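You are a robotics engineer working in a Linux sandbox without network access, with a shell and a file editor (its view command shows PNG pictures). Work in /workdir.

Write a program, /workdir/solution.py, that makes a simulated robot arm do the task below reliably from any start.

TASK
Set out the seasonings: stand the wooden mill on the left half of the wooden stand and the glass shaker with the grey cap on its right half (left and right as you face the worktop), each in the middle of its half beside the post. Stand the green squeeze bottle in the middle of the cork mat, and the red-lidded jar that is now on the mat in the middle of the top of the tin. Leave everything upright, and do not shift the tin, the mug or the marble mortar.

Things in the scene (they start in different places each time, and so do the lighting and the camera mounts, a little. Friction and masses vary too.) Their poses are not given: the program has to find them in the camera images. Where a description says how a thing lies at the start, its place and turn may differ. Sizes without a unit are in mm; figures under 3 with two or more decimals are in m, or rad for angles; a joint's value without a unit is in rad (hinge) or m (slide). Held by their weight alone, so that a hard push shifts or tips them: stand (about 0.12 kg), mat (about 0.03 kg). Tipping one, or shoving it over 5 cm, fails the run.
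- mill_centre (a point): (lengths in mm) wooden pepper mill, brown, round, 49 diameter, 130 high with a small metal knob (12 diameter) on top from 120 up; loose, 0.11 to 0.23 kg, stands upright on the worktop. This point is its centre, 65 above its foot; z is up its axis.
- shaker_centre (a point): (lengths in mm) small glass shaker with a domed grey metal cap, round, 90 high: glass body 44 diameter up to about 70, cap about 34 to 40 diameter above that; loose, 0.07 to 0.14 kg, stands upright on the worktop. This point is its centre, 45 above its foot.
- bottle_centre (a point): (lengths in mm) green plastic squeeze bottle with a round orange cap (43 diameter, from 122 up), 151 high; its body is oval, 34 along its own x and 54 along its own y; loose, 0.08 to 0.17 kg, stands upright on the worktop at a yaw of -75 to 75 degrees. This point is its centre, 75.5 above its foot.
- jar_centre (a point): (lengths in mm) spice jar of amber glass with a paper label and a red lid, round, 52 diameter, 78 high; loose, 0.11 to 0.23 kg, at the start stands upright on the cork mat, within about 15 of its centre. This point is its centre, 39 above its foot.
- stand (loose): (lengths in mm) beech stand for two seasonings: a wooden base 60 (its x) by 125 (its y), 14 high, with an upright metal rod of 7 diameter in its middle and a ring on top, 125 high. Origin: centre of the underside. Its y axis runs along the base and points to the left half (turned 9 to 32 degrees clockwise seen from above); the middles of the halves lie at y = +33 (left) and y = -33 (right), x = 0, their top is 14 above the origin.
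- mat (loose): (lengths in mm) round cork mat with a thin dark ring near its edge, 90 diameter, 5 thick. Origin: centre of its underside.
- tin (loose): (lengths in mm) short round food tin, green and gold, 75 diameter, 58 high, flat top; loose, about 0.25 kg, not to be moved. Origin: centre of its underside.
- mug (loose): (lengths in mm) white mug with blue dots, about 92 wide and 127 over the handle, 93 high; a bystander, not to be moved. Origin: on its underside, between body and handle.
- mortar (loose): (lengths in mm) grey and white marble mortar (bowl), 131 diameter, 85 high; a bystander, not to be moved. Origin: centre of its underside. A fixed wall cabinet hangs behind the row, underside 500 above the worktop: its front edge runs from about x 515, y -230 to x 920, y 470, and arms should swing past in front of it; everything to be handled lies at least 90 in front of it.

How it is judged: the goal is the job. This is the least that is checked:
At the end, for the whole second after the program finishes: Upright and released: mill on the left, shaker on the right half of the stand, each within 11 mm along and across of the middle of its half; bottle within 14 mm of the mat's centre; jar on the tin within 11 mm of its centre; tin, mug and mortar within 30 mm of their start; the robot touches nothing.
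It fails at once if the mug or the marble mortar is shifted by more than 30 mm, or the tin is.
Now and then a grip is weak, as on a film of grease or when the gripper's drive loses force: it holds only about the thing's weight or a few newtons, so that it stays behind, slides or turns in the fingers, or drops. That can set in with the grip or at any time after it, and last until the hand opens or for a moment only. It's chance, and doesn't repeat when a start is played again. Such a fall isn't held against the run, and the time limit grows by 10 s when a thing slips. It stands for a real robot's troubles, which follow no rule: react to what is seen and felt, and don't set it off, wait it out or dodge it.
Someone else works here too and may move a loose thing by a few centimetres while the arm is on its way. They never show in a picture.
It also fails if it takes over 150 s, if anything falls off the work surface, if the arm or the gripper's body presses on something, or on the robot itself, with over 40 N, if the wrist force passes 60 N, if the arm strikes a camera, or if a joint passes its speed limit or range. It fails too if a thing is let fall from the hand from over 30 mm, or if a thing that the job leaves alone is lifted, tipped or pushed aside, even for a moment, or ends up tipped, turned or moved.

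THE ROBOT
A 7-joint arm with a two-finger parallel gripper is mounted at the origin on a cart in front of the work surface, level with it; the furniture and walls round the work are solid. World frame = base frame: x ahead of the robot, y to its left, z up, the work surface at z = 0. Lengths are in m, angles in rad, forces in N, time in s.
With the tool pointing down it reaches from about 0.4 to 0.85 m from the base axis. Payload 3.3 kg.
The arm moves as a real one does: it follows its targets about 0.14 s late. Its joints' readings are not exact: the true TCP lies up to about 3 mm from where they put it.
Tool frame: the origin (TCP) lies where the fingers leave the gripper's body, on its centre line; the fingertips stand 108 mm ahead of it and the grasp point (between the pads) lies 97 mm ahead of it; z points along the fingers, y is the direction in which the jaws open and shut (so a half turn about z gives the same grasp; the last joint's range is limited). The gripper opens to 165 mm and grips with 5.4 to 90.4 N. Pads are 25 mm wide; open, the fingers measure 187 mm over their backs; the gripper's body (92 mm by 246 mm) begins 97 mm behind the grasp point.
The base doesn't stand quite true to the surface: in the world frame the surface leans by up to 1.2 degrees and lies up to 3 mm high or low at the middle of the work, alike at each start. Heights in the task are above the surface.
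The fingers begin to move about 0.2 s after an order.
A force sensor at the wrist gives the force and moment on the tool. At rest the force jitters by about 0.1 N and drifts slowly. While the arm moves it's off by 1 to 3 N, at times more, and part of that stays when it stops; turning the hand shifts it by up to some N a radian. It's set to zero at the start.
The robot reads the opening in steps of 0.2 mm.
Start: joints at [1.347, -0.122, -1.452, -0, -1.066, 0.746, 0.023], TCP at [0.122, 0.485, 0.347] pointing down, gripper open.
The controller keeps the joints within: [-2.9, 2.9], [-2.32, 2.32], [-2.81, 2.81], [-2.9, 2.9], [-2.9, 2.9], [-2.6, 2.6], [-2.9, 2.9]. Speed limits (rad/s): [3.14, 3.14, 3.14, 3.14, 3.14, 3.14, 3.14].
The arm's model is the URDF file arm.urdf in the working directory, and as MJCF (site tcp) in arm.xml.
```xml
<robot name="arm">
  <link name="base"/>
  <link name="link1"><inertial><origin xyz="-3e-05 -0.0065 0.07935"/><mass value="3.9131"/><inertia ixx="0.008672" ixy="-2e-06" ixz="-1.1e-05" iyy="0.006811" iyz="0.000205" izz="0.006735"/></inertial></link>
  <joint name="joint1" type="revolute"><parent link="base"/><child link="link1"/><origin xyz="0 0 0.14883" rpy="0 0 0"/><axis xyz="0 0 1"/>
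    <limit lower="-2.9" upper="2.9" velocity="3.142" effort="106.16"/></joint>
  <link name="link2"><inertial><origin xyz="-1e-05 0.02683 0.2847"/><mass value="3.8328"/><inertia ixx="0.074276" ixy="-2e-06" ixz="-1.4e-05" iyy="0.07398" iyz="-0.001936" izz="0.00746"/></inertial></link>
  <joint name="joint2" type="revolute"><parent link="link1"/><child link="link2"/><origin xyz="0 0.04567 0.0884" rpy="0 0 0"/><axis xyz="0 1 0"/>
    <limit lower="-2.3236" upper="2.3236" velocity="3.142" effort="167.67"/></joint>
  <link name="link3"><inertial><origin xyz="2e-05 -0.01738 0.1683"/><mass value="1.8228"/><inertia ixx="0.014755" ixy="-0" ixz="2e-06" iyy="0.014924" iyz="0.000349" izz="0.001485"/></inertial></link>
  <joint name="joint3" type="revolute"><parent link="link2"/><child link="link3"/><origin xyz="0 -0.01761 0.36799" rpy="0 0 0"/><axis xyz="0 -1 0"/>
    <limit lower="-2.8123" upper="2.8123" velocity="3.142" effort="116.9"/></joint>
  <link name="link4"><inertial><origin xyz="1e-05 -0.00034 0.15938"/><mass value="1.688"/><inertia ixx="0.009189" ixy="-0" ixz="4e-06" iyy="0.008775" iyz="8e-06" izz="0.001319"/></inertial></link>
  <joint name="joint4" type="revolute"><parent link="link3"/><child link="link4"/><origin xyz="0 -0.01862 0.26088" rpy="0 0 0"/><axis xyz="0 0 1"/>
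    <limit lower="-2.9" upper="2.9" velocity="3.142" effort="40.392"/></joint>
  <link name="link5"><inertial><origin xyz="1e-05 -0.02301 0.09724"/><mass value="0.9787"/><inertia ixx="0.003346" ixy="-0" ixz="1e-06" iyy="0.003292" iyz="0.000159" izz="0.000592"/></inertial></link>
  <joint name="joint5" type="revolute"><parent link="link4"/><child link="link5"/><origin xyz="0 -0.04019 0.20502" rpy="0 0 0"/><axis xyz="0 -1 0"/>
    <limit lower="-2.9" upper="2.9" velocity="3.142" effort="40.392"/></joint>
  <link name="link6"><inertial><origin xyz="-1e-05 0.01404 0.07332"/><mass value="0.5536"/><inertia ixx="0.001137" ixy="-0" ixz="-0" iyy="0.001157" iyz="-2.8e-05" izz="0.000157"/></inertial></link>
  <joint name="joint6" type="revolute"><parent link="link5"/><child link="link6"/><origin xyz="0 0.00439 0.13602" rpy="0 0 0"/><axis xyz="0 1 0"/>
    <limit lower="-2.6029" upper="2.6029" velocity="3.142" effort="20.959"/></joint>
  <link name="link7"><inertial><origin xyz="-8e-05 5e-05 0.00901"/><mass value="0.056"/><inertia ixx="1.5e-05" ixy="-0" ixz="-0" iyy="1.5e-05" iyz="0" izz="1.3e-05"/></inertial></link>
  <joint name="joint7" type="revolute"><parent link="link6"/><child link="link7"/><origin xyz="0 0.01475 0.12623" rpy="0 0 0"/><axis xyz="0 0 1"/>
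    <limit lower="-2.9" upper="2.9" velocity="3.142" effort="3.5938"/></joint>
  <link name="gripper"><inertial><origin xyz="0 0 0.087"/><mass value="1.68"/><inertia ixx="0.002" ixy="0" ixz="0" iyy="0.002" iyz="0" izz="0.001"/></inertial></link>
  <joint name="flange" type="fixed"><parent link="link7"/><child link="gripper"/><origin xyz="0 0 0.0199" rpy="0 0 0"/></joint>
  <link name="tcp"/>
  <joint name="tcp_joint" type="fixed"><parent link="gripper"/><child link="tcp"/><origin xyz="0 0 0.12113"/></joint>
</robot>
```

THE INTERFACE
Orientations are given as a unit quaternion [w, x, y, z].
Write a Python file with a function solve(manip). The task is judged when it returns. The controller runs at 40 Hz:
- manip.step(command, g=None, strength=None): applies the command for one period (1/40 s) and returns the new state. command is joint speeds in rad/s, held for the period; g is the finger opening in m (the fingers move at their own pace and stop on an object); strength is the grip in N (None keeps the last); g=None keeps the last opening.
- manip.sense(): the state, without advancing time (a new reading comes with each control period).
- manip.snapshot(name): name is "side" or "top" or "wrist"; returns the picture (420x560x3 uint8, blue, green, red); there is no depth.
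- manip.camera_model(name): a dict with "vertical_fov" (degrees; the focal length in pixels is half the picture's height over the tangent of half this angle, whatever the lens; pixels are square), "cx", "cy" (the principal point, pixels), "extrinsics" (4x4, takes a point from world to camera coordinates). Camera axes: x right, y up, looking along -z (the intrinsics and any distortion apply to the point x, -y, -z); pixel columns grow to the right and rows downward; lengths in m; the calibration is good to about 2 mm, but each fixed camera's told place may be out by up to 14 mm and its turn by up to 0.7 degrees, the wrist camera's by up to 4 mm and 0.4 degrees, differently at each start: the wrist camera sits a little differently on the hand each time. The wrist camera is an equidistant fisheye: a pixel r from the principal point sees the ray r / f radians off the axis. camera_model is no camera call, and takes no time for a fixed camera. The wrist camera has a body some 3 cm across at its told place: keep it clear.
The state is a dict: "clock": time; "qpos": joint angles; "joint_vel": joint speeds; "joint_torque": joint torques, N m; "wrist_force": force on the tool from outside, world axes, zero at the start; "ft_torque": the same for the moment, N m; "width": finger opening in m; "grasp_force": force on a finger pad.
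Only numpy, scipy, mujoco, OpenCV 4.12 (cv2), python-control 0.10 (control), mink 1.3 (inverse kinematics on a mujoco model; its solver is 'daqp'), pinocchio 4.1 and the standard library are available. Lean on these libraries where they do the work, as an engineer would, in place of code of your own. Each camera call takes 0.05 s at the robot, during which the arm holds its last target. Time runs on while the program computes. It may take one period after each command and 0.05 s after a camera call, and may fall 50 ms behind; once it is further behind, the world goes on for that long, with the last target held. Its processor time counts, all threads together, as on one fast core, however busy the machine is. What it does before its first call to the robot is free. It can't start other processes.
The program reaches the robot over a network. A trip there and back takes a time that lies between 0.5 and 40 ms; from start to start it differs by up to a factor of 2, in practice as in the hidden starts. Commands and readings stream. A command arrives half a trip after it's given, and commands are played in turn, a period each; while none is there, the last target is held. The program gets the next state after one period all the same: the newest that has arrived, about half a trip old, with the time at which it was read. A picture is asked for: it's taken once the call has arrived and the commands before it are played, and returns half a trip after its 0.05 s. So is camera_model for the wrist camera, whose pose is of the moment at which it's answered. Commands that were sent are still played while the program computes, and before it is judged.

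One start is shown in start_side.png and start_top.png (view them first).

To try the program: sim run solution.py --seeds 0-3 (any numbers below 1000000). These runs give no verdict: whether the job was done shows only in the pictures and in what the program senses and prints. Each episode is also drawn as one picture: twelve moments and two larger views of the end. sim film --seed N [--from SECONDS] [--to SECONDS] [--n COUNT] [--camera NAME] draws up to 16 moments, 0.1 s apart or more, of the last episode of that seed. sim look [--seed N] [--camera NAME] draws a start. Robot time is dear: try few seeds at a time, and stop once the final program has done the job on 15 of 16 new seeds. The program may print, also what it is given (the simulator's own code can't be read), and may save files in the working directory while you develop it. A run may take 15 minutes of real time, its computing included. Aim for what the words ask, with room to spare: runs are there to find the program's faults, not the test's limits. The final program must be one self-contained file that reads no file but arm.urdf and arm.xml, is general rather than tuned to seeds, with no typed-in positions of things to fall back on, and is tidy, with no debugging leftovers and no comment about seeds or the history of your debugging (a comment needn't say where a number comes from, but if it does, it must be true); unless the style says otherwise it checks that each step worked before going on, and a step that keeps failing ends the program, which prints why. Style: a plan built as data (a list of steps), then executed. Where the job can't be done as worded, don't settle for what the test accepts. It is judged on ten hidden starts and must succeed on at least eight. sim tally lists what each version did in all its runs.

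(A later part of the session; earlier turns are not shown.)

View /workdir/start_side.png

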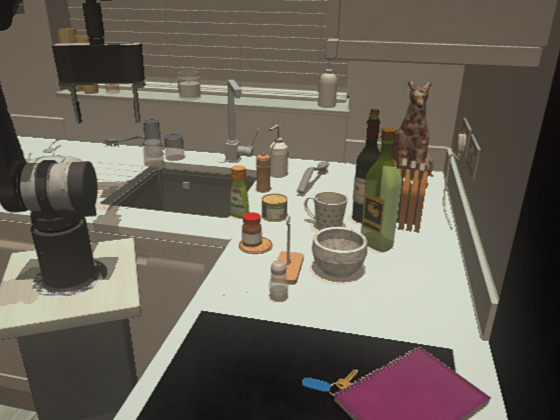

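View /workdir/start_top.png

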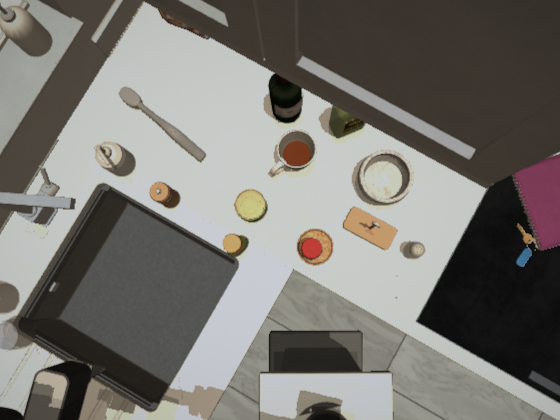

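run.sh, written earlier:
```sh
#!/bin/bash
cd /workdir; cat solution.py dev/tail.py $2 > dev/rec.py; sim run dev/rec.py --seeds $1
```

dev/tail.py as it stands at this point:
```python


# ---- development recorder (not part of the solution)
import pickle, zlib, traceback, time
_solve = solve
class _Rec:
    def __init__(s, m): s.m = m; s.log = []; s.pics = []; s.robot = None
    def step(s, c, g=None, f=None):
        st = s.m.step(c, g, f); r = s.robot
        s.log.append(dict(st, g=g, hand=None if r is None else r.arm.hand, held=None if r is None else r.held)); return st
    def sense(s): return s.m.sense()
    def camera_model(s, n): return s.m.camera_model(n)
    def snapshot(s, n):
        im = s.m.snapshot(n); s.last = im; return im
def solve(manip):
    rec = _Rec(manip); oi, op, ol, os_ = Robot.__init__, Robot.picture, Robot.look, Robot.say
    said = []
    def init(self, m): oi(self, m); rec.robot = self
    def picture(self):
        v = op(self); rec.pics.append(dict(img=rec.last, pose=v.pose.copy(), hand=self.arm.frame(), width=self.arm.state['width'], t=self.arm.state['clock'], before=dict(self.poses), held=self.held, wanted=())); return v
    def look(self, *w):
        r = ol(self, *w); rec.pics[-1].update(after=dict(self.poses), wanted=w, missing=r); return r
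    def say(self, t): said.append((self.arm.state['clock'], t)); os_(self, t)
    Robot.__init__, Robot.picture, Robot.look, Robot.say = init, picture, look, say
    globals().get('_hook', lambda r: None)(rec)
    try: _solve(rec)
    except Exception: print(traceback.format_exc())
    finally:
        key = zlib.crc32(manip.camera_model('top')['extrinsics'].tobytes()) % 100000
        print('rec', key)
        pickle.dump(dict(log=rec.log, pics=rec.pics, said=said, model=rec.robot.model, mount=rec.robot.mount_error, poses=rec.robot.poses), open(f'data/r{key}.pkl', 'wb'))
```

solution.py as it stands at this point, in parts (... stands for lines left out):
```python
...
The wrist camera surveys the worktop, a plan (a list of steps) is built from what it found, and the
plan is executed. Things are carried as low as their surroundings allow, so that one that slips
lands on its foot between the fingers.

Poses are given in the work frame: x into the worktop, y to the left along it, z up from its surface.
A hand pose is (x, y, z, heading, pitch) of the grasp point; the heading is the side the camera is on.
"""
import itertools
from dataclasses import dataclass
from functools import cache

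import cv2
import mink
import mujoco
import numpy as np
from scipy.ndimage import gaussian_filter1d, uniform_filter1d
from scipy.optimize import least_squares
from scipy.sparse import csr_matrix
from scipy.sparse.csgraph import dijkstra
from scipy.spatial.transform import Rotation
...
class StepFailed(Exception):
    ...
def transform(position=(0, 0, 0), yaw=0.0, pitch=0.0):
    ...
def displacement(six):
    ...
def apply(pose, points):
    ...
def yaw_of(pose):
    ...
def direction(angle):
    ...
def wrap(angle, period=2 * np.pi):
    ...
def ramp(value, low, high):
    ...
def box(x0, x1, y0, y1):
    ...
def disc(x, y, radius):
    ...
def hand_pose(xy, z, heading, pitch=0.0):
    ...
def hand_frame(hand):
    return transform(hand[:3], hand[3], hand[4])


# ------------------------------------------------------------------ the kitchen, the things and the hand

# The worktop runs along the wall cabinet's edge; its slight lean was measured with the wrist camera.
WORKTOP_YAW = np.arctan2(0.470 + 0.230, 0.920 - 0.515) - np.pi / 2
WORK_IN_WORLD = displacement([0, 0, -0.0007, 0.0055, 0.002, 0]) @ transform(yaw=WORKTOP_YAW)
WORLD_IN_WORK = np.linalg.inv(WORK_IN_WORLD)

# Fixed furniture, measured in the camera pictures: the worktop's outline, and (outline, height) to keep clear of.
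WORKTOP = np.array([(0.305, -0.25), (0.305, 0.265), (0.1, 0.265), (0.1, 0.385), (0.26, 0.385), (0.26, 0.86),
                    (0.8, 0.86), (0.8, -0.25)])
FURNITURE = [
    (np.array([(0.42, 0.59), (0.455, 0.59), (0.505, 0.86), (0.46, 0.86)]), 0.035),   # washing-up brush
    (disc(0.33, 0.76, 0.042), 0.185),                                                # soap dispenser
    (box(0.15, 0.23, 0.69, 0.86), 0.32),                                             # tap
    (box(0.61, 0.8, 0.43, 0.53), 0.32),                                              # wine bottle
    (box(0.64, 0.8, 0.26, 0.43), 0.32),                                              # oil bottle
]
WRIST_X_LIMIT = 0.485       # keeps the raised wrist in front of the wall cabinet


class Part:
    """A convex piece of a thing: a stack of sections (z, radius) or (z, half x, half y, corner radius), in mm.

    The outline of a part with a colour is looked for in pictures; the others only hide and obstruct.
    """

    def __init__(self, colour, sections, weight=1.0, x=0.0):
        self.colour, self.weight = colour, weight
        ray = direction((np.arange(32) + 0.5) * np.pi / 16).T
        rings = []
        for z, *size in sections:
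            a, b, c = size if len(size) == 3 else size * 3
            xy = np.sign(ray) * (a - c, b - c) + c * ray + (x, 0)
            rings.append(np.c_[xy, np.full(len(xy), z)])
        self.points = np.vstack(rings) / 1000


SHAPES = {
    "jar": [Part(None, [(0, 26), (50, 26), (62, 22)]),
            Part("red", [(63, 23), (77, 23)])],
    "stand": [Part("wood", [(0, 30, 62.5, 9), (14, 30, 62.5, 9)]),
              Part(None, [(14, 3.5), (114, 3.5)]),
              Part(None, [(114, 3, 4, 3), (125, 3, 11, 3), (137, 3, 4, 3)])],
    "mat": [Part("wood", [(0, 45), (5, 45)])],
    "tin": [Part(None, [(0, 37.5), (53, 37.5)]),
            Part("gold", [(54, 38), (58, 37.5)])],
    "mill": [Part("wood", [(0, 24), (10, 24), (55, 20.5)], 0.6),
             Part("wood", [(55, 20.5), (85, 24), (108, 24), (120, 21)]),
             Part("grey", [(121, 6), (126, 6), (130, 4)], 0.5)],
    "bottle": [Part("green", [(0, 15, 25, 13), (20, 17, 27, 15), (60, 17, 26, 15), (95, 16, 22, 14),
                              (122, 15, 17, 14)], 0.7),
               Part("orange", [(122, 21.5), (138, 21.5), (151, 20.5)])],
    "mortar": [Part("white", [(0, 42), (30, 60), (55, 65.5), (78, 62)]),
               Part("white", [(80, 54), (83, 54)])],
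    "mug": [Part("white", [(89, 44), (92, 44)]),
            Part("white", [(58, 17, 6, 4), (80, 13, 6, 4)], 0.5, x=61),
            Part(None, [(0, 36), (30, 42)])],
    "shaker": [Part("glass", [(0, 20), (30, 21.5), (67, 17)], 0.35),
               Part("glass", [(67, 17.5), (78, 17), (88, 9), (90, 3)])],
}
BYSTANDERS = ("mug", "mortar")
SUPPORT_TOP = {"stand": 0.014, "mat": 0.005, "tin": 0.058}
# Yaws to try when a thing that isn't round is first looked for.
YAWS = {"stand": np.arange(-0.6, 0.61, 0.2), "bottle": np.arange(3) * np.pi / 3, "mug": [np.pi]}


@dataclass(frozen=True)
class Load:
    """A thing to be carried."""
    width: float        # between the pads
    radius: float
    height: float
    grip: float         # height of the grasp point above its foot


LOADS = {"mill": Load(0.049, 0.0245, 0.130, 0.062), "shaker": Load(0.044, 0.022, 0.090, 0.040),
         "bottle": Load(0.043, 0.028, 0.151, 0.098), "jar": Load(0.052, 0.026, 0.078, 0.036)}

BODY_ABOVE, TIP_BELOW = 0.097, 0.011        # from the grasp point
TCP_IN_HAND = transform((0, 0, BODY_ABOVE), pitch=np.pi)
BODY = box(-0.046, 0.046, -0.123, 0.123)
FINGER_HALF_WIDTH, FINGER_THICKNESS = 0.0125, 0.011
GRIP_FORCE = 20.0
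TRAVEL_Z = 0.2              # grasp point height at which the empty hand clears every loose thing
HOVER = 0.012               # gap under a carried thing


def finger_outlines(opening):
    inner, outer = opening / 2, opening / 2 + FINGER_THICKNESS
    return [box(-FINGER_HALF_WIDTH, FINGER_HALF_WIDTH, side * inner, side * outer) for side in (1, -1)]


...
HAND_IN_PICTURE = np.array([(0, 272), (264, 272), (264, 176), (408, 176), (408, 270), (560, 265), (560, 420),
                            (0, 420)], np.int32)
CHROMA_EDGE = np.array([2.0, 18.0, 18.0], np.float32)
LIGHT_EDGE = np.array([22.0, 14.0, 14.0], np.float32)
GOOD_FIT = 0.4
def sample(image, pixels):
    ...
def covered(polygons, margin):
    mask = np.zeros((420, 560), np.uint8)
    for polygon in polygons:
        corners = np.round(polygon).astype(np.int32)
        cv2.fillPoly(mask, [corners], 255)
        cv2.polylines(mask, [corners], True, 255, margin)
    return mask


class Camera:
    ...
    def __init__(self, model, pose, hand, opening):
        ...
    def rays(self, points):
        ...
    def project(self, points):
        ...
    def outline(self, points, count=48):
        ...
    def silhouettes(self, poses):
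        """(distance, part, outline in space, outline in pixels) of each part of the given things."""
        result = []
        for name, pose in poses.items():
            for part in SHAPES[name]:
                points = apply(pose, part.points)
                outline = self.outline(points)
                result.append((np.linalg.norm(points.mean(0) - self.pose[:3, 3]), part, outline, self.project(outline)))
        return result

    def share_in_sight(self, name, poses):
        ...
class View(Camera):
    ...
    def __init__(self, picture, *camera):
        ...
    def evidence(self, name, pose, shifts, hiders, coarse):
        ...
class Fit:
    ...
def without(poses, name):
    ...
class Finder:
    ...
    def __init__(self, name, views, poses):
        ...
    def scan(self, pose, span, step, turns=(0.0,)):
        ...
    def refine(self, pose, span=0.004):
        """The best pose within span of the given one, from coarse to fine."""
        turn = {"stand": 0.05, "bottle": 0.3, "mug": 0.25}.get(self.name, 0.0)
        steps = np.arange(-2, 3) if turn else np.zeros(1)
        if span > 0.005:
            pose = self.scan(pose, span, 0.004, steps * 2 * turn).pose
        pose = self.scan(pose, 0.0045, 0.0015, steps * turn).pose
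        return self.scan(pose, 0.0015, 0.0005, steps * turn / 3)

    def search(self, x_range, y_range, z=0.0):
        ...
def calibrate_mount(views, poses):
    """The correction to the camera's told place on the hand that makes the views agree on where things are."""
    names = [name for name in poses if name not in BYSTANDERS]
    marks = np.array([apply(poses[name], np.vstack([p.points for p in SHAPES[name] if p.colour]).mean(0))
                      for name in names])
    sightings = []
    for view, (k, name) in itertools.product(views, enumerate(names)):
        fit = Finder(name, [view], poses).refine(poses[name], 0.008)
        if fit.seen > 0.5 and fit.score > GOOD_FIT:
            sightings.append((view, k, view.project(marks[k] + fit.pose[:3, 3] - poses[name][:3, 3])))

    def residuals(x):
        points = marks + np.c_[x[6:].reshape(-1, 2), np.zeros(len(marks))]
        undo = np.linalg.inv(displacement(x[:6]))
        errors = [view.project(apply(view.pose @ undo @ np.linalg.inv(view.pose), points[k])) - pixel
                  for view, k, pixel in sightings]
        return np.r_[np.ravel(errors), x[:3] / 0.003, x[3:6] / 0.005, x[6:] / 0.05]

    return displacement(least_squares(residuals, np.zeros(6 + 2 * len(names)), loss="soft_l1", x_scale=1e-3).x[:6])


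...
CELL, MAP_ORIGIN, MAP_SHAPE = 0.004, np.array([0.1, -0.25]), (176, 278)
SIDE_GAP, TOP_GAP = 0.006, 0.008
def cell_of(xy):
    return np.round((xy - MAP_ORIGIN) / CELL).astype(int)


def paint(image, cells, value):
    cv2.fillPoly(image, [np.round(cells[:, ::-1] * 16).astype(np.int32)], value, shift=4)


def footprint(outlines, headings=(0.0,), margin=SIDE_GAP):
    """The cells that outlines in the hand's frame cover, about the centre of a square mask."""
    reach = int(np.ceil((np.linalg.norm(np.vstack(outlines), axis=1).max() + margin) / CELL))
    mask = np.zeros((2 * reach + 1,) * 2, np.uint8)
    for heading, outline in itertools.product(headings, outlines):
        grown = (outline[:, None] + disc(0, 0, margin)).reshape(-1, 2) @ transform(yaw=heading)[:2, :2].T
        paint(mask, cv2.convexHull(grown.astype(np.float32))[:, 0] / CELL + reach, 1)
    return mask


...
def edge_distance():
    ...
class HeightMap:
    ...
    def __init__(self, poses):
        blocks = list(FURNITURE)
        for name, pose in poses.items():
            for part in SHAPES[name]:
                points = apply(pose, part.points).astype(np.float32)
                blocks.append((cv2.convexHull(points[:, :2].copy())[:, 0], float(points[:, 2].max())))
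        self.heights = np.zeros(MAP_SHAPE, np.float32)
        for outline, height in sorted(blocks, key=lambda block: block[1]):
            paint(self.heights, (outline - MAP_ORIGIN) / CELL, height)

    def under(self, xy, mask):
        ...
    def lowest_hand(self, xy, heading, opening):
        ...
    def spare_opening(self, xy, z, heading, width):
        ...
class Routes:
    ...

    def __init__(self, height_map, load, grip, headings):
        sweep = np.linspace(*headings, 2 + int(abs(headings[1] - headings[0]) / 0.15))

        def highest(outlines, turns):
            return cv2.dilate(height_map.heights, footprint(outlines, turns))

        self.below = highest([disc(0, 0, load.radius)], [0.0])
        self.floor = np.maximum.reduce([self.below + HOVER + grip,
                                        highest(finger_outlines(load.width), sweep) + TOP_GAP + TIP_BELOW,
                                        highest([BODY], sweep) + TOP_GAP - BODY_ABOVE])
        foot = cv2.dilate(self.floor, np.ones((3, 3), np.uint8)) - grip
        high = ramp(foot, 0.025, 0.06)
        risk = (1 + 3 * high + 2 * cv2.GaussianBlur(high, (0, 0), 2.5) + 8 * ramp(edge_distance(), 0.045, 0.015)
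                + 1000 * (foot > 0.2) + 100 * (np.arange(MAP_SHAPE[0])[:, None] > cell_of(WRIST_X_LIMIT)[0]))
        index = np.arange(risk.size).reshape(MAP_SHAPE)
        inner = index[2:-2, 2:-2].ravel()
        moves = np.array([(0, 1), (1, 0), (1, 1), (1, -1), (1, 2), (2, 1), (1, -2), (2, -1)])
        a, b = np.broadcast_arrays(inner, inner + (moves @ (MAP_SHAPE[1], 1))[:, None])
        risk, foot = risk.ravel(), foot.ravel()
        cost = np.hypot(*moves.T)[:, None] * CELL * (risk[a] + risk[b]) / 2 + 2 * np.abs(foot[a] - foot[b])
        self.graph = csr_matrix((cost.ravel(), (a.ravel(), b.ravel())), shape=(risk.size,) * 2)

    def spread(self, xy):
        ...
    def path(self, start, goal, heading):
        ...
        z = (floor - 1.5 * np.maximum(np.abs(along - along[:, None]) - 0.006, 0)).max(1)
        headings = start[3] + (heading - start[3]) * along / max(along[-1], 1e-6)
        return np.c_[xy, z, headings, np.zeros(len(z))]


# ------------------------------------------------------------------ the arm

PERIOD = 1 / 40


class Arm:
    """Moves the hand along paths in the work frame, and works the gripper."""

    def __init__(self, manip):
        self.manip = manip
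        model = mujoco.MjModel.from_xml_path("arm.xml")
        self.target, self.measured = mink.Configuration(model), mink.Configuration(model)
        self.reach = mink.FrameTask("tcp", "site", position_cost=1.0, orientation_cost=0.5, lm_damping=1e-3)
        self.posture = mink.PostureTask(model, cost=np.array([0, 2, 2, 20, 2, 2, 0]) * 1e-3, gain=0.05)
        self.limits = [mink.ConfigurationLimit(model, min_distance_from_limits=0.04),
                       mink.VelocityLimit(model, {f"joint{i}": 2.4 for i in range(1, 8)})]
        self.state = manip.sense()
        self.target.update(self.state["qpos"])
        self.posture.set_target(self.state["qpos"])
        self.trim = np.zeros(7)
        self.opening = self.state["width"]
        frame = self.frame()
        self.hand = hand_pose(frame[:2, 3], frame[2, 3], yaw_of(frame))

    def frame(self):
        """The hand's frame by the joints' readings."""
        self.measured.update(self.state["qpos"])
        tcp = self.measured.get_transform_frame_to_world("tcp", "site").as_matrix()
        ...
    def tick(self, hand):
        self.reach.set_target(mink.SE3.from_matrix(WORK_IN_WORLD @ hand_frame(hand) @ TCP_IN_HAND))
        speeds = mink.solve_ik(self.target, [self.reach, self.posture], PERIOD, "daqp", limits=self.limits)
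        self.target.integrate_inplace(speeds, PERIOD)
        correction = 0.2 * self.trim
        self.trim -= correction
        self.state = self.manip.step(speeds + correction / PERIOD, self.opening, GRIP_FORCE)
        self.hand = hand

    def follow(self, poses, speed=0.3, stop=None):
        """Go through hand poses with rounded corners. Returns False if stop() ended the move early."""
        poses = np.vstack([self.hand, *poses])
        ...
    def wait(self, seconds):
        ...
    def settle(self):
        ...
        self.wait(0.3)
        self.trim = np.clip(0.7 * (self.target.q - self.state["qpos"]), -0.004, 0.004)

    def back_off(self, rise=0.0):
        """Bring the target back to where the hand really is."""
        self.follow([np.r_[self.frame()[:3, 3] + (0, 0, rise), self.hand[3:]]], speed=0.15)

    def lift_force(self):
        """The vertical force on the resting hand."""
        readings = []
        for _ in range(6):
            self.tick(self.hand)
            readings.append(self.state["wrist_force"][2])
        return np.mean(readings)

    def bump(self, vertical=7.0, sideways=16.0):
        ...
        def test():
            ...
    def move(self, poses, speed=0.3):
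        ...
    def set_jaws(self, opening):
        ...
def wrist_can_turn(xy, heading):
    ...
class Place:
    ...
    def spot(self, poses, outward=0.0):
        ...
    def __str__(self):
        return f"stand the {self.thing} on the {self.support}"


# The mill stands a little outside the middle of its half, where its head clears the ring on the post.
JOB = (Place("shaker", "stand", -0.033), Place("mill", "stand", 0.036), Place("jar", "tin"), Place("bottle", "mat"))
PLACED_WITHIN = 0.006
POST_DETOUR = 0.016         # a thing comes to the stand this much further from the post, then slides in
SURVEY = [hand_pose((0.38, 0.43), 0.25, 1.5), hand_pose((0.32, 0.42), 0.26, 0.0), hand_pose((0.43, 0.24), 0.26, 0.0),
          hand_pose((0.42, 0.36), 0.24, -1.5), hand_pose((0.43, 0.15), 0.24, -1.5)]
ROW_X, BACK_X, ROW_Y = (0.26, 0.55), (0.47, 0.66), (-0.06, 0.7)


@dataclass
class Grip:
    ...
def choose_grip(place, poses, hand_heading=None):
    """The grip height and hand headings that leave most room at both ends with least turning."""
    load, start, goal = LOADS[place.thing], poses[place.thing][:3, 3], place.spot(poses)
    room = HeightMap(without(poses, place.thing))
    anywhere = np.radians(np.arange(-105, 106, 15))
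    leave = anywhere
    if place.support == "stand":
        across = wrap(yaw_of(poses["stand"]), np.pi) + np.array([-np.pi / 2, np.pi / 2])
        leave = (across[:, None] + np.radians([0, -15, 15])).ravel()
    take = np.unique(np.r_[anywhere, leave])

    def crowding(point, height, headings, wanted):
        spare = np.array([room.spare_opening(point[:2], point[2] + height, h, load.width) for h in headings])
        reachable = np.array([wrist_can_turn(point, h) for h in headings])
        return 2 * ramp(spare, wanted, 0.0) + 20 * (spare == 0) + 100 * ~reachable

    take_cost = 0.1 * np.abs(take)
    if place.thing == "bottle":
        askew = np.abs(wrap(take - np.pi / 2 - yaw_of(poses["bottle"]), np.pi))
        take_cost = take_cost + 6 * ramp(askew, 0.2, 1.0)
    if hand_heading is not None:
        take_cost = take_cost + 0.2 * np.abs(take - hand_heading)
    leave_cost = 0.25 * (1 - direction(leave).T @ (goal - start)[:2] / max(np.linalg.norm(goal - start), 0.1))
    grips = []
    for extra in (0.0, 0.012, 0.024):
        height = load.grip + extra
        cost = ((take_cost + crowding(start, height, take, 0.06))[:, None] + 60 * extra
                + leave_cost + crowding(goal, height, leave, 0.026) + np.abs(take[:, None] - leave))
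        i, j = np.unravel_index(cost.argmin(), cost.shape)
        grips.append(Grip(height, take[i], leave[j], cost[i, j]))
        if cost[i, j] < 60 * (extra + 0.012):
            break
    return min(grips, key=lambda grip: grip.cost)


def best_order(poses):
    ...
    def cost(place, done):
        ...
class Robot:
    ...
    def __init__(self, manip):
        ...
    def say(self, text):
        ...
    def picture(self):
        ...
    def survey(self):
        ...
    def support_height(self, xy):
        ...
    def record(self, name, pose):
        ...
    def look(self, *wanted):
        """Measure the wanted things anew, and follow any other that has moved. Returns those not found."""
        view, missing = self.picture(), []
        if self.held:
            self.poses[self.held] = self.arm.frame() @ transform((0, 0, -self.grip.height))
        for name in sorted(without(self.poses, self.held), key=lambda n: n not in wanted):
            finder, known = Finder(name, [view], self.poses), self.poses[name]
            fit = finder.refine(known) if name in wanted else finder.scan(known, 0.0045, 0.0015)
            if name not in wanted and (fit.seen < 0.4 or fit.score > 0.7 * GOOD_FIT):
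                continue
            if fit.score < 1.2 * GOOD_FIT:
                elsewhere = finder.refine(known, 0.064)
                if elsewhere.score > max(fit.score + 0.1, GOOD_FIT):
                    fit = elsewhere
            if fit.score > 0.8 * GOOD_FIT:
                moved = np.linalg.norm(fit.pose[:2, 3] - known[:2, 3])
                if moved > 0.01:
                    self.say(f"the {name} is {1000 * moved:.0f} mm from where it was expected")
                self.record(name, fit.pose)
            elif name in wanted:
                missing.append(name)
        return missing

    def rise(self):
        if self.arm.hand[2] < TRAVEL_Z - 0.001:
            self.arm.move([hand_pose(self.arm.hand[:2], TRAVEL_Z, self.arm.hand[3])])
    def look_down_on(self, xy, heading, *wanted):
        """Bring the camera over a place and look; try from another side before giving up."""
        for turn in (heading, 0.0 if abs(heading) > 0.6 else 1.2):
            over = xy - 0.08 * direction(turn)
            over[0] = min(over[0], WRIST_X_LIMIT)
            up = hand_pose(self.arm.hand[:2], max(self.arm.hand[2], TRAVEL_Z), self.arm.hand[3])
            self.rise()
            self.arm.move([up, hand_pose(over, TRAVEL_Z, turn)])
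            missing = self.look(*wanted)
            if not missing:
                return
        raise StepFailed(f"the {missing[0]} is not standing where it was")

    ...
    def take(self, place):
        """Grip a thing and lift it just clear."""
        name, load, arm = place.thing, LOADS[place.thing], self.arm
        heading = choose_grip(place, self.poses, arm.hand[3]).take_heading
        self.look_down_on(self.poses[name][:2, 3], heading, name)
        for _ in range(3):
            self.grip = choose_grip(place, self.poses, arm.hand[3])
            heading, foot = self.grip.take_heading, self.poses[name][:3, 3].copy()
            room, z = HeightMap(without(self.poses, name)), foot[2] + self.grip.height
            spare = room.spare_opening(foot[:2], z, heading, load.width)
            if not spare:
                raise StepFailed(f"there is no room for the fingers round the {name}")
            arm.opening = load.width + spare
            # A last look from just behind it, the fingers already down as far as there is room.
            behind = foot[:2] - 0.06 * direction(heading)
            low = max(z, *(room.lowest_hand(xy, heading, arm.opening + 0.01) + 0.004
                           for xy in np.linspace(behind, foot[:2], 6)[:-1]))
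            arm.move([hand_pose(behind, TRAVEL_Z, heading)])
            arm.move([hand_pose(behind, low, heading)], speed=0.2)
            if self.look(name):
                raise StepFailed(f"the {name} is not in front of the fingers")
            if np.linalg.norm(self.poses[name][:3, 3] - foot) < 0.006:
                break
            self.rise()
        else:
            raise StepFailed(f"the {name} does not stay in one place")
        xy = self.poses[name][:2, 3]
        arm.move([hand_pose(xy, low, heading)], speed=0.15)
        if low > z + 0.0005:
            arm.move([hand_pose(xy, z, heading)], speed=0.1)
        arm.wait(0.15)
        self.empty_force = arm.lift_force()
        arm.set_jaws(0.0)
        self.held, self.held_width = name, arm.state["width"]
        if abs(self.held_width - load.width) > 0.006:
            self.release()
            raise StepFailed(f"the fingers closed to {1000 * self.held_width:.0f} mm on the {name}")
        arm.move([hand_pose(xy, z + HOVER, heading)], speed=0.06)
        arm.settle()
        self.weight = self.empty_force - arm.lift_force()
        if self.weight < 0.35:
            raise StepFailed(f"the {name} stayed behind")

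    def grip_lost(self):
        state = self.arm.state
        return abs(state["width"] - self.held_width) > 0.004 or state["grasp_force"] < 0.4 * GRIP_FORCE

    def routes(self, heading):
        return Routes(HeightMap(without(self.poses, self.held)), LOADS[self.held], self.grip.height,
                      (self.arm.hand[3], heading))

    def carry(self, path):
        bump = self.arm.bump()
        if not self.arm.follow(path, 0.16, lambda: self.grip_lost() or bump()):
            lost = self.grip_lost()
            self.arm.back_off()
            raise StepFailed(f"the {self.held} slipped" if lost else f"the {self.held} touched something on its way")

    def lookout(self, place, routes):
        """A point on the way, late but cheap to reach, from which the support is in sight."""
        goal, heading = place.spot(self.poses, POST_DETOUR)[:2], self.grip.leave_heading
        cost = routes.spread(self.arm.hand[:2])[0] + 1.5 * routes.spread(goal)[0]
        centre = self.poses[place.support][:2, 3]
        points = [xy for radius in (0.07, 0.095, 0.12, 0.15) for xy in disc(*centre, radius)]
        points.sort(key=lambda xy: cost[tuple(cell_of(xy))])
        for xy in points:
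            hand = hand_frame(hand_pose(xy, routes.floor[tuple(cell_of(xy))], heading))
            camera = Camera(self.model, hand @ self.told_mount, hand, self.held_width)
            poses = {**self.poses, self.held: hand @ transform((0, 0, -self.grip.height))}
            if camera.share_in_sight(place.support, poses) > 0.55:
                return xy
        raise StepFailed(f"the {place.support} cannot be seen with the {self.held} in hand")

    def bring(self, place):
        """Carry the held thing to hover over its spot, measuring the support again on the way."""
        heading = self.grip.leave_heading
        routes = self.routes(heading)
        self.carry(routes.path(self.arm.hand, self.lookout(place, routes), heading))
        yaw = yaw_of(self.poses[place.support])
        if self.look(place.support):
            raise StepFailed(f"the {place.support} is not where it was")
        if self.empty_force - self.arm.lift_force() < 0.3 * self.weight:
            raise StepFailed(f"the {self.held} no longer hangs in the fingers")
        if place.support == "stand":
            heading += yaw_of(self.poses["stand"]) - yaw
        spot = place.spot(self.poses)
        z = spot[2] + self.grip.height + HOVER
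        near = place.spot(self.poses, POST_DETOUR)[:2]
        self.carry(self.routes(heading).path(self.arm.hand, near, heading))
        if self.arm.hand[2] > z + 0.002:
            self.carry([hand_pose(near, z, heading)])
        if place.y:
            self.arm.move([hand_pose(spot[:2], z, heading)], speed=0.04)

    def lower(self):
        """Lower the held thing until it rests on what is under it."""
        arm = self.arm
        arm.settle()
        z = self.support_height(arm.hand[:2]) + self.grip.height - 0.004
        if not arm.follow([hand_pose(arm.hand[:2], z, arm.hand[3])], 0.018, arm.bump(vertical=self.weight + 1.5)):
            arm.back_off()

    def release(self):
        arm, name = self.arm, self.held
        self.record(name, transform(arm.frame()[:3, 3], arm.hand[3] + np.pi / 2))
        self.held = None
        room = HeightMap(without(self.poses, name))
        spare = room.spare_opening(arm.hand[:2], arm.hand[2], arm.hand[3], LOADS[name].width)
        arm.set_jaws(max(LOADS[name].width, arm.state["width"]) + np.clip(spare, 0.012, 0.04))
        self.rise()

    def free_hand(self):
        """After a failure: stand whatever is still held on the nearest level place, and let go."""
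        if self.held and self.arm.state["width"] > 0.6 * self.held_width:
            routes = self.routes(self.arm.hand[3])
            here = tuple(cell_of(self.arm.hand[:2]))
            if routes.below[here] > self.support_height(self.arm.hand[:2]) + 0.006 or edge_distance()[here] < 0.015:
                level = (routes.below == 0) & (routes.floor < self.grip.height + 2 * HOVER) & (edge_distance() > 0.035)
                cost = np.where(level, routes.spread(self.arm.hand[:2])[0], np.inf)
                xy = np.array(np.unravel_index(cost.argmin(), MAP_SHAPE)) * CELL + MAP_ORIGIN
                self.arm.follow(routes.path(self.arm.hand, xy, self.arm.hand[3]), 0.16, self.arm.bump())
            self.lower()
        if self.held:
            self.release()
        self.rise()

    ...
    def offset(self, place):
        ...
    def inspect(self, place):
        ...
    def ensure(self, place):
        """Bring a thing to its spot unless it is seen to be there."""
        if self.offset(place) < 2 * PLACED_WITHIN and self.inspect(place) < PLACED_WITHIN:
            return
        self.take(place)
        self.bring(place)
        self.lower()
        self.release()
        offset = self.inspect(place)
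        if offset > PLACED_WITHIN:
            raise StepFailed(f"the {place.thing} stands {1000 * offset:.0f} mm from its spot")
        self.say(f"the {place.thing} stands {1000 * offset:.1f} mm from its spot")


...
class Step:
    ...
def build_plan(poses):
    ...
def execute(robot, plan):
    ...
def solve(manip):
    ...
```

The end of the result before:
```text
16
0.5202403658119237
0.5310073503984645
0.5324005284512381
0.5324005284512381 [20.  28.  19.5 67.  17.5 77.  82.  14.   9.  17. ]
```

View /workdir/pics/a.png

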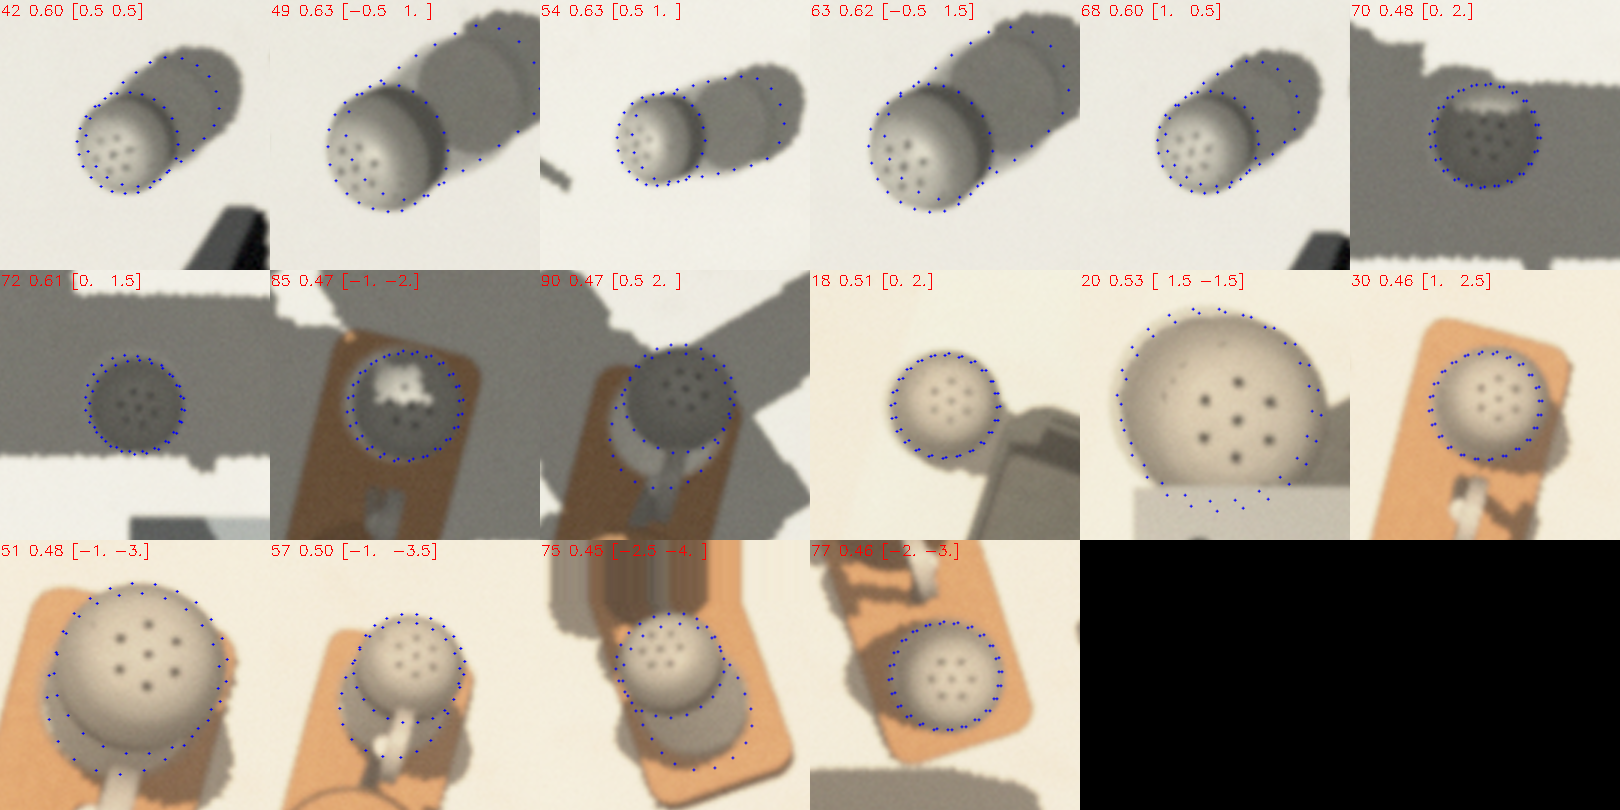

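```bash
cd /workdir; cat > dev/ed.py <<'E'
class Ed:
    def __init__(s): s.t=open('solution.py').read()
    def rep(s,a,b):
        assert s.t.count(a)==1,(s.t.count(a),a); s.t=s.t.replace(a,b)
    def span(s,a,b,new):
        assert s.t.count(a)==1,a; i=s.t.index(a); j=s.t.index(b,i); s.t=s.t[:i]+new+s.t[j:]
    def save(s): open('solution.py','w').write(s.t)
E
python - <<'E'
import sys;sys.path.insert(0,'dev')
from ed import Ed
e=Ed()
e.span('    "shaker": [Part("glass"','}\nBYSTANDERS','''    "shaker": [Part("glass", [(0, 21), (10, 22), (35, 21.5), (67, 17.5)], 0.4),
               Part("glass", [(67, 18), (77, 17.5), (83, 14), (88, 9), (90, 3)])],
''')
e.rep('import itertools\n','import itertools\nfrom collections import deque\n')
e.rep('''WRIST_X_LIMIT = 0.485       # keeps the raised wrist in front of the wall cabinet
''','''

def wrist_x_limit(y):
    """How far into the worktop the hand may go with its wrist raised beside the wall cabinet."""
    return np.interp(y, (0.0, 0.45), (0.52, 0.485))
''')
e.rep('"shaker": Load(0.044,','"shaker": Load(0.042,')
e.rep('HOVER = 0.012               # gap under a carried thing\n','''HOVER = 0.010               # gap under a carried thing
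STEP_UP = 0.006             # added gap over other things, in case it has slid down in the fingers
CARRY_SPEED = 0.1
''')
e.rep('''                blocks.append((cv2.convexHull(points[:, :2].copy())[:, 0], float(points[:, 2].max())))
''','''                outline = grown(points[:, :2], 0.005 if name in BYSTANDERS else 0.0)
                blocks.append((outline, float(points[:, 2].max())))
''')
e.rep('points = apply(pose, part.points).astype(np.float32)\n                outline','points = apply(pose, part.points)\n                outline')
e.rep('''def footprint(''','''def grown(points, margin):
    """The convex outline of points in the plane, grown by a margin."""
    hull = cv2.convexHull(points.astype(np.float32))
    return cv2.convexHull((hull + disc(0, 0, margin)).reshape(-1, 2).astype(np.float32))[:, 0]


def footprint(''')
e.span('        grown = (outline[:, None]','    return mask','''        paint(mask, grown(outline @ transform(yaw=heading)[:2, :2].T, margin) / CELL + reach, 1)
''')
e.rep('''        self.floor = np.maximum.reduce([self.below + HOVER + grip,''','''        self.floor = np.maximum.reduce([self.below + STEP_UP * (self.below > 0) + HOVER + grip,''')
e.rep('''        high = ramp(foot, 0.025, 0.06)
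''','''        high = ramp(foot, 0.025, 0.06)
        x, y = np.indices(MAP_SHAPE) * CELL + MAP_ORIGIN[:, None, None]
''')
e.rep('100 * (np.arange(MAP_SHAPE[0])[:, None] > cell_of(WRIST_X_LIMIT)[0]))','30 * (x > wrist_x_limit(y)))')
e.rep('''        self.below = highest([disc(0, 0, load.radius)], [0.0])
''','''        self.below = highest([disc(0, 0, load.radius)], [0.0])
        core = cv2.erode(height_map.heights, footprint([disc(0, 0, 0.006)]))
        self.can_stand = ((self.below == core) & (edge_distance() > 0.02)
                          & np.isin(core, np.float32([0.0, *SUPPORT_TOP.values()])))
''')
e.rep('PERIOD = 1 / 40\n','PERIOD = 1 / 40\nLAG = 6                     # periods by which the arm trails its targets\nHAND_MASS = 1.8\n')
e.rep('''yaw_of(frame))

''','''yaw_of(frame))
        self.trail = deque([self.hand] * 20, maxlen=20)
        self.lifts = deque([0.0], maxlen=8)

''')
e.rep('''        self.hand = hand

''','''        self.hand = hand
        self.trail.append(hand)
        before, now, after = (self.trail[k - LAG - 1][2] for k in (-2, 0, 2))
        self.lifts.append(self.state["wrist_force"][2] + HAND_MASS * (before - 2 * now + after) / (2 * PERIOD) ** 2)

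''')
e.span('    def lift_force(self):','    def bump','''    def lift_force(self, periods=8):
        """The vertical force on the hand over the last periods, less the hand's own inertia."""
        return np.mean(list(self.lifts)[-periods:])

''')
e.rep('''    take_cost = 0.1 * np.abs(take)
''','''    behind = start[0] - CLOSE_LOOK * np.cos(take)
    take_cost = 0.1 * np.abs(take) + 100 * np.maximum(behind - wrist_x_limit(start[1]), 0)
''')
e.rep('POST_DETOUR = 0.016 ','CLOSE_LOOK = 0.06           # the hand stops this far behind a thing, where the bracket does not hide it\nPOST_DETOUR = 0.016 ')
e.rep('behind = foot[:2] - 0.06 * direction','behind = foot[:2] - CLOSE_LOOK * direction')
e.rep('''        steps = np.arange(-2, 3) if turn else np.zeros(1)
''','''        if self.name == "bottle" and all(np.linalg.norm((view.pose - pose)[:2, 3]) < 0.04 for view, _ in self.views):
            turn = 0.0      # from straight above, the cap hides the oval body
        steps = np.array([0, -1, 1, -2, 2]) if turn else np.zeros(1)
''')
e.span('            if fit.score > 0.8 * GOOD_FIT:','    def rise','''            moved = np.linalg.norm(fit.pose[:2, 3] - known[:2, 3])
            if fit.score < 0.75 * GOOD_FIT:
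                missing += [name] * (name in wanted)
            elif moved > 0.01:
                self.say(f"the {name} is {1000 * moved:.0f} mm from where it was expected")
                self.record(name, fit.pose)
            elif name in wanted:
                self.record(name, fit.pose)
        return missing

''')
e.span('            over = xy - 0.08','            missing = self.look','''            aside = 0.045 * direction(turn + np.pi / 2) * (1 if turn > 0 else -1)
            over = xy - 0.08 * direction(turn) + aside
            over[0] = min(over[0], wrist_x_limit(over[1]))
            self.rise()
            self.arm.move([hand_pose(over, TRAVEL_Z, turn)])
''')
e.rep('"""Bring the camera over a place and look;','"""Look at a place from above and a little aside;')
e.rep('''        arm.wait(0.15)
        self.empty_force = arm.lift_force()
''','''        arm.wait(0.35)
        self.empty_force = arm.lift_force()
''')
e.span('        if abs(self.held_width - load.width)','    def routes(','''        if not -0.004 < self.held_width - load.width < (0.012 if name == "bottle" else 0.004):
            raise StepFailed(f"the fingers closed to {1000 * self.held_width:.0f} mm on the {name}")
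        # Jaws that stop just inside the thing's width cannot squirt it out should it slip.
        arm.opening = self.held_width - 0.005
        arm.move([hand_pose(xy, z + HOVER, heading)], speed=0.06)
        arm.wait(0.4)
        self.weight = self.empty_force - arm.lift_force()
        if self.weight < 0.35 or self.grip_weak():
            raise StepFailed(f"the grip on the {name} does not hold")

    def grip_weak(self):
        state = self.arm.state
        return abs(state["width"] - self.held_width) > 0.002 or state["grasp_force"] < 0.85 * GRIP_FORCE

    def weight_lost(self, periods):
        return self.arm.lift_force(periods) - (self.empty_force - self.weight)

    def check_grip(self):
        if self.grip_weak() or self.weight_lost(8) > max(0.45, 0.3 * self.weight):
            raise StepFailed(f"the {self.held} slipped")

''')
e.span('    def carry(self, path):','    def lookout','''    def carry(self, routes, path, speed=CARRY_SPEED):
        """Follow a path with the held thing. If it seems to have slid down onto the surface, undo the drag and weigh it."""
        arm, path = self.arm, np.array(path)
        bump = arm.bump()

        def alarm():
            if routes.below[tuple(cell_of(arm.hand[:2]))] > 0.02:       # no place to stop while it can be helped
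                return bump() or arm.state["grasp_force"] < 0.1
            return bump() or self.grip_weak() or self.weight_lost(4) > max(0.75, 0.55 * self.weight)

        for _ in range(2):
            if arm.follow(path, speed, alarm):
                return
            arm.follow([arm.trail[-LAG - 5]], speed=0.15)
            arm.wait(0.4)
            self.check_grip()
            self.say(f"stopped to weigh the {self.held}")
            path = path[np.linalg.norm(path[:, :3] - arm.hand[:3], axis=1).argmin():]
        raise StepFailed(f"the {self.held} keeps touching something")

''')
e.rep('''+ 1.5 * routes.spread(goal)[0]
''','''+ 1.5 * routes.spread(goal)[0]
        cost += 10 * np.maximum(routes.floor - self.grip.height - 0.02, 0)
''')
e.rep('self.carry(routes.path(self.arm.hand, self.lookout','self.carry(routes, routes.path(self.arm.hand, self.lookout')
e.span('        if self.empty_force - self.arm.lift_force() < 0.3','        if place.support == "stand":\n            heading +=','''        self.arm.wait(0.1)
        self.check_grip()
''')
e.span('        spot = place.spot(self.poses)\n','    def release','''        spot, near = place.spot(self.poses), place.spot(self.poses, POST_DETOUR)[:2]
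        z = spot[2] + self.grip.height + HOVER + STEP_UP
        routes = self.routes(heading)
        self.carry(routes, routes.path(self.arm.hand, near, heading))
        if self.arm.hand[2] > z + 0.002:
            self.arm.move([hand_pose(near, z, heading)], speed=0.06)
        if place.y:
            self.arm.move([hand_pose(spot[:2], z, heading)], speed=0.04)

    def lower(self):
        """Lower the held thing until it rests on what is under it."""
        arm = self.arm
        z = self.support_height(arm.hand[:2]) + self.grip.height
        arm.wait(0.15)

        def landed():
            return arm.lift_force(1) > self.empty_force + 2.0

        for height, speed in ((z + 0.02, 0.08), (z - 0.004, 0.02)):
            if arm.hand[2] > height and not arm.follow([hand_pose(arm.hand[:2], height, arm.hand[3])], speed, landed):
                arm.follow([arm.trail[-LAG - 1]], speed=0.04)
                return

''')
e.span('        if self.held and self.arm.state["width"] > 0.6','            self.lower()\n        if self.held:','''        arm = self.arm
        if self.held and arm.state["grasp_force"] > 0.1:
            routes = self.routes(arm.hand[3])
            lifted = arm.hand[2] > self.support_height(arm.hand[:2]) + self.grip.height + HOVER / 2
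            if lifted and not routes.can_stand[tuple(cell_of(arm.hand[:2]))]:
                cost = np.where(routes.can_stand, routes.spread(arm.hand[:2])[0], np.inf)
                xy = np.array(np.unravel_index(cost.argmin(), MAP_SHAPE)) * CELL + MAP_ORIGIN
                arm.follow(routes.path(arm.hand, xy, arm.hand[3]), CARRY_SPEED, arm.bump())
''')
e.save()
E
sed -i 's/s.log.append(dict(st, g=g,/s.log.append(dict(st, g=g, lost=None if r is None or not r.held else r.weight_lost(4), weight=r and r.weight,/' dev/tail.py
dev/run.sh 2-5
```

```text
seed 2: ran (131.72 s, 8.0 s of it while the program computed)
  peaks (forces smoothed over 0.04 s; joint_speed as a share of its limit): {'wrist_N': 14.92, 'joint_speed': 0.68}; upsets: ['mill was moved 19 mm at 18.5 s']
  printed:
      0.0 s  survey the worktop
      8.4 s  stand the jar on the tin
     23.0 s  stopped to weigh the jar
     30.9 s  the jar stands 1.0 mm from its spot
     30.9 s  stand the bottle on the mat
     38.8 s  stopped to weigh the bottle
     42.1 s  stopped to weigh the bottle
     42.1 s  failed: the bottle keeps touching something
     45.6 s  the mill is 18 mm from where it was expected
     56.3 s  the bottle stands 3.5 mm from its spot
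     56.3 s  stand the shaker on the stand
     71.7 s  the shaker stands 2.0 mm from its spot
     71.7 s  stand the mill on the stand
     91.2 s  the mill stands 1.4 mm from its spot
     91.2 s  check the shaker
     98.1 s  failed: the hand touched something on its way
    111.7 s  failed: the grip on the shaker does not hold
    127.0 s  the shaker stands 3.4 mm from its spot
    127.0 s  check the bottle
    129.0 s  check the jar
    130.3 s  done
    130.3 s  leave the hand clear
    rec 83505
seed 3: ran (81.67 s, 7.5 s of it while the program computed)
  peaks (forces smoothed over 0.04 s; joint_speed as a share of its limit): {'wrist_N': 12.83, 'joint_speed': 0.55}; upsets: ['mill was moved 25 mm at 3.1 s']
  printed:
      0.0 s  survey the worktop
      8.5 s  stand the jar on the tin
     31.8 s  the jar stands 1.6 mm from its spot
     31.8 s  stand the shaker on the stand
     47.6 s  the shaker stands 1.6 mm from its spot
     47.6 s  stand the mill on the stand
     64.0 s  the mill stands 1.1 mm from its spot
     64.0 s  stand the bottle on the mat
     76.6 s  the bottle stands 2.4 mm from its spot
     76.6 s  check the mill
     77.8 s  check the shaker
     78.9 s  check the jar
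     80.3 s  done
     80.3 s  leave the hand clear
    rec 13810
seed 4: ran (83.89 s, 7.42 s of it while the program computed)
  peaks (forces smoothed over 0.04 s; joint_speed as a share of its limit): {'wrist_N': 23.34, 'joint_speed': 0.55}
  printed:
      0.0 s  survey the worktop
      8.4 s  stand the mill on the stand
     18.0 s  failed: the hand touched something on its way
     30.2 s  the mill stands 3.6 mm from its spot
     30.2 s  stand the jar on the tin
     45.2 s  the jar stands 2.2 mm from its spot
     45.2 s  stand the shaker on the stand
     62.8 s  the shaker stands 0.5 mm from its spot
     62.8 s  stand the bottle on the mat
     72.6 s  the mug is 29 mm from where it was expected
     77.7 s  the bottle stands 2.4 mm from its spot
     77.7 s  check the shaker
     79.7 s  check the jar
     81.0 s  check the mill
     82.5 s  done
     82.5 s  leave the hand clear
    rec 99907
seed 5: ran (76.23 s, 9.06 s of it while the program computed)
  peaks (forces smoothed over 0.04 s; joint_speed as a share of its limit): {'wrist_N': 11.21, 'joint_speed': 0.55}
  printed:
      0.0 s  survey the worktop
      8.4 s  stand the jar on the tin
     29.6 s  the jar stands 3.3 mm from its spot
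     29.6 s  stand the mill on the stand
     46.2 s  the mug is 26 mm from where it was expected
     46.2 s  the mill stands 1.4 mm from its spot
     46.2 s  stand the shaker on the stand
     66.8 s  failed: the shaker is not standing where it was
     69.6 s  failed: the shaker is not standing where it was
     72.1 s  the mug is 25 mm from where it was expected
     72.1 s  failed: the shaker is not standing where it was
     74.7 s  failed: the shaker is not standing where it was
     74.7 s  giving up: could not stand the shaker on the stand, because the shaker is not standing where it was
     74.7 s  leave the hand clear
    rec 76272
seed 2 drawn, picture: /workdir/pics/film_11_2.png
seed 3 drawn, picture: /workdir/pics/film_11_3.png
seed 4 drawn, picture: /workdir/pics/film_11_4.png
seed 5 drawn, picture: /workdir/pics/film_11_5.png
4 run
```

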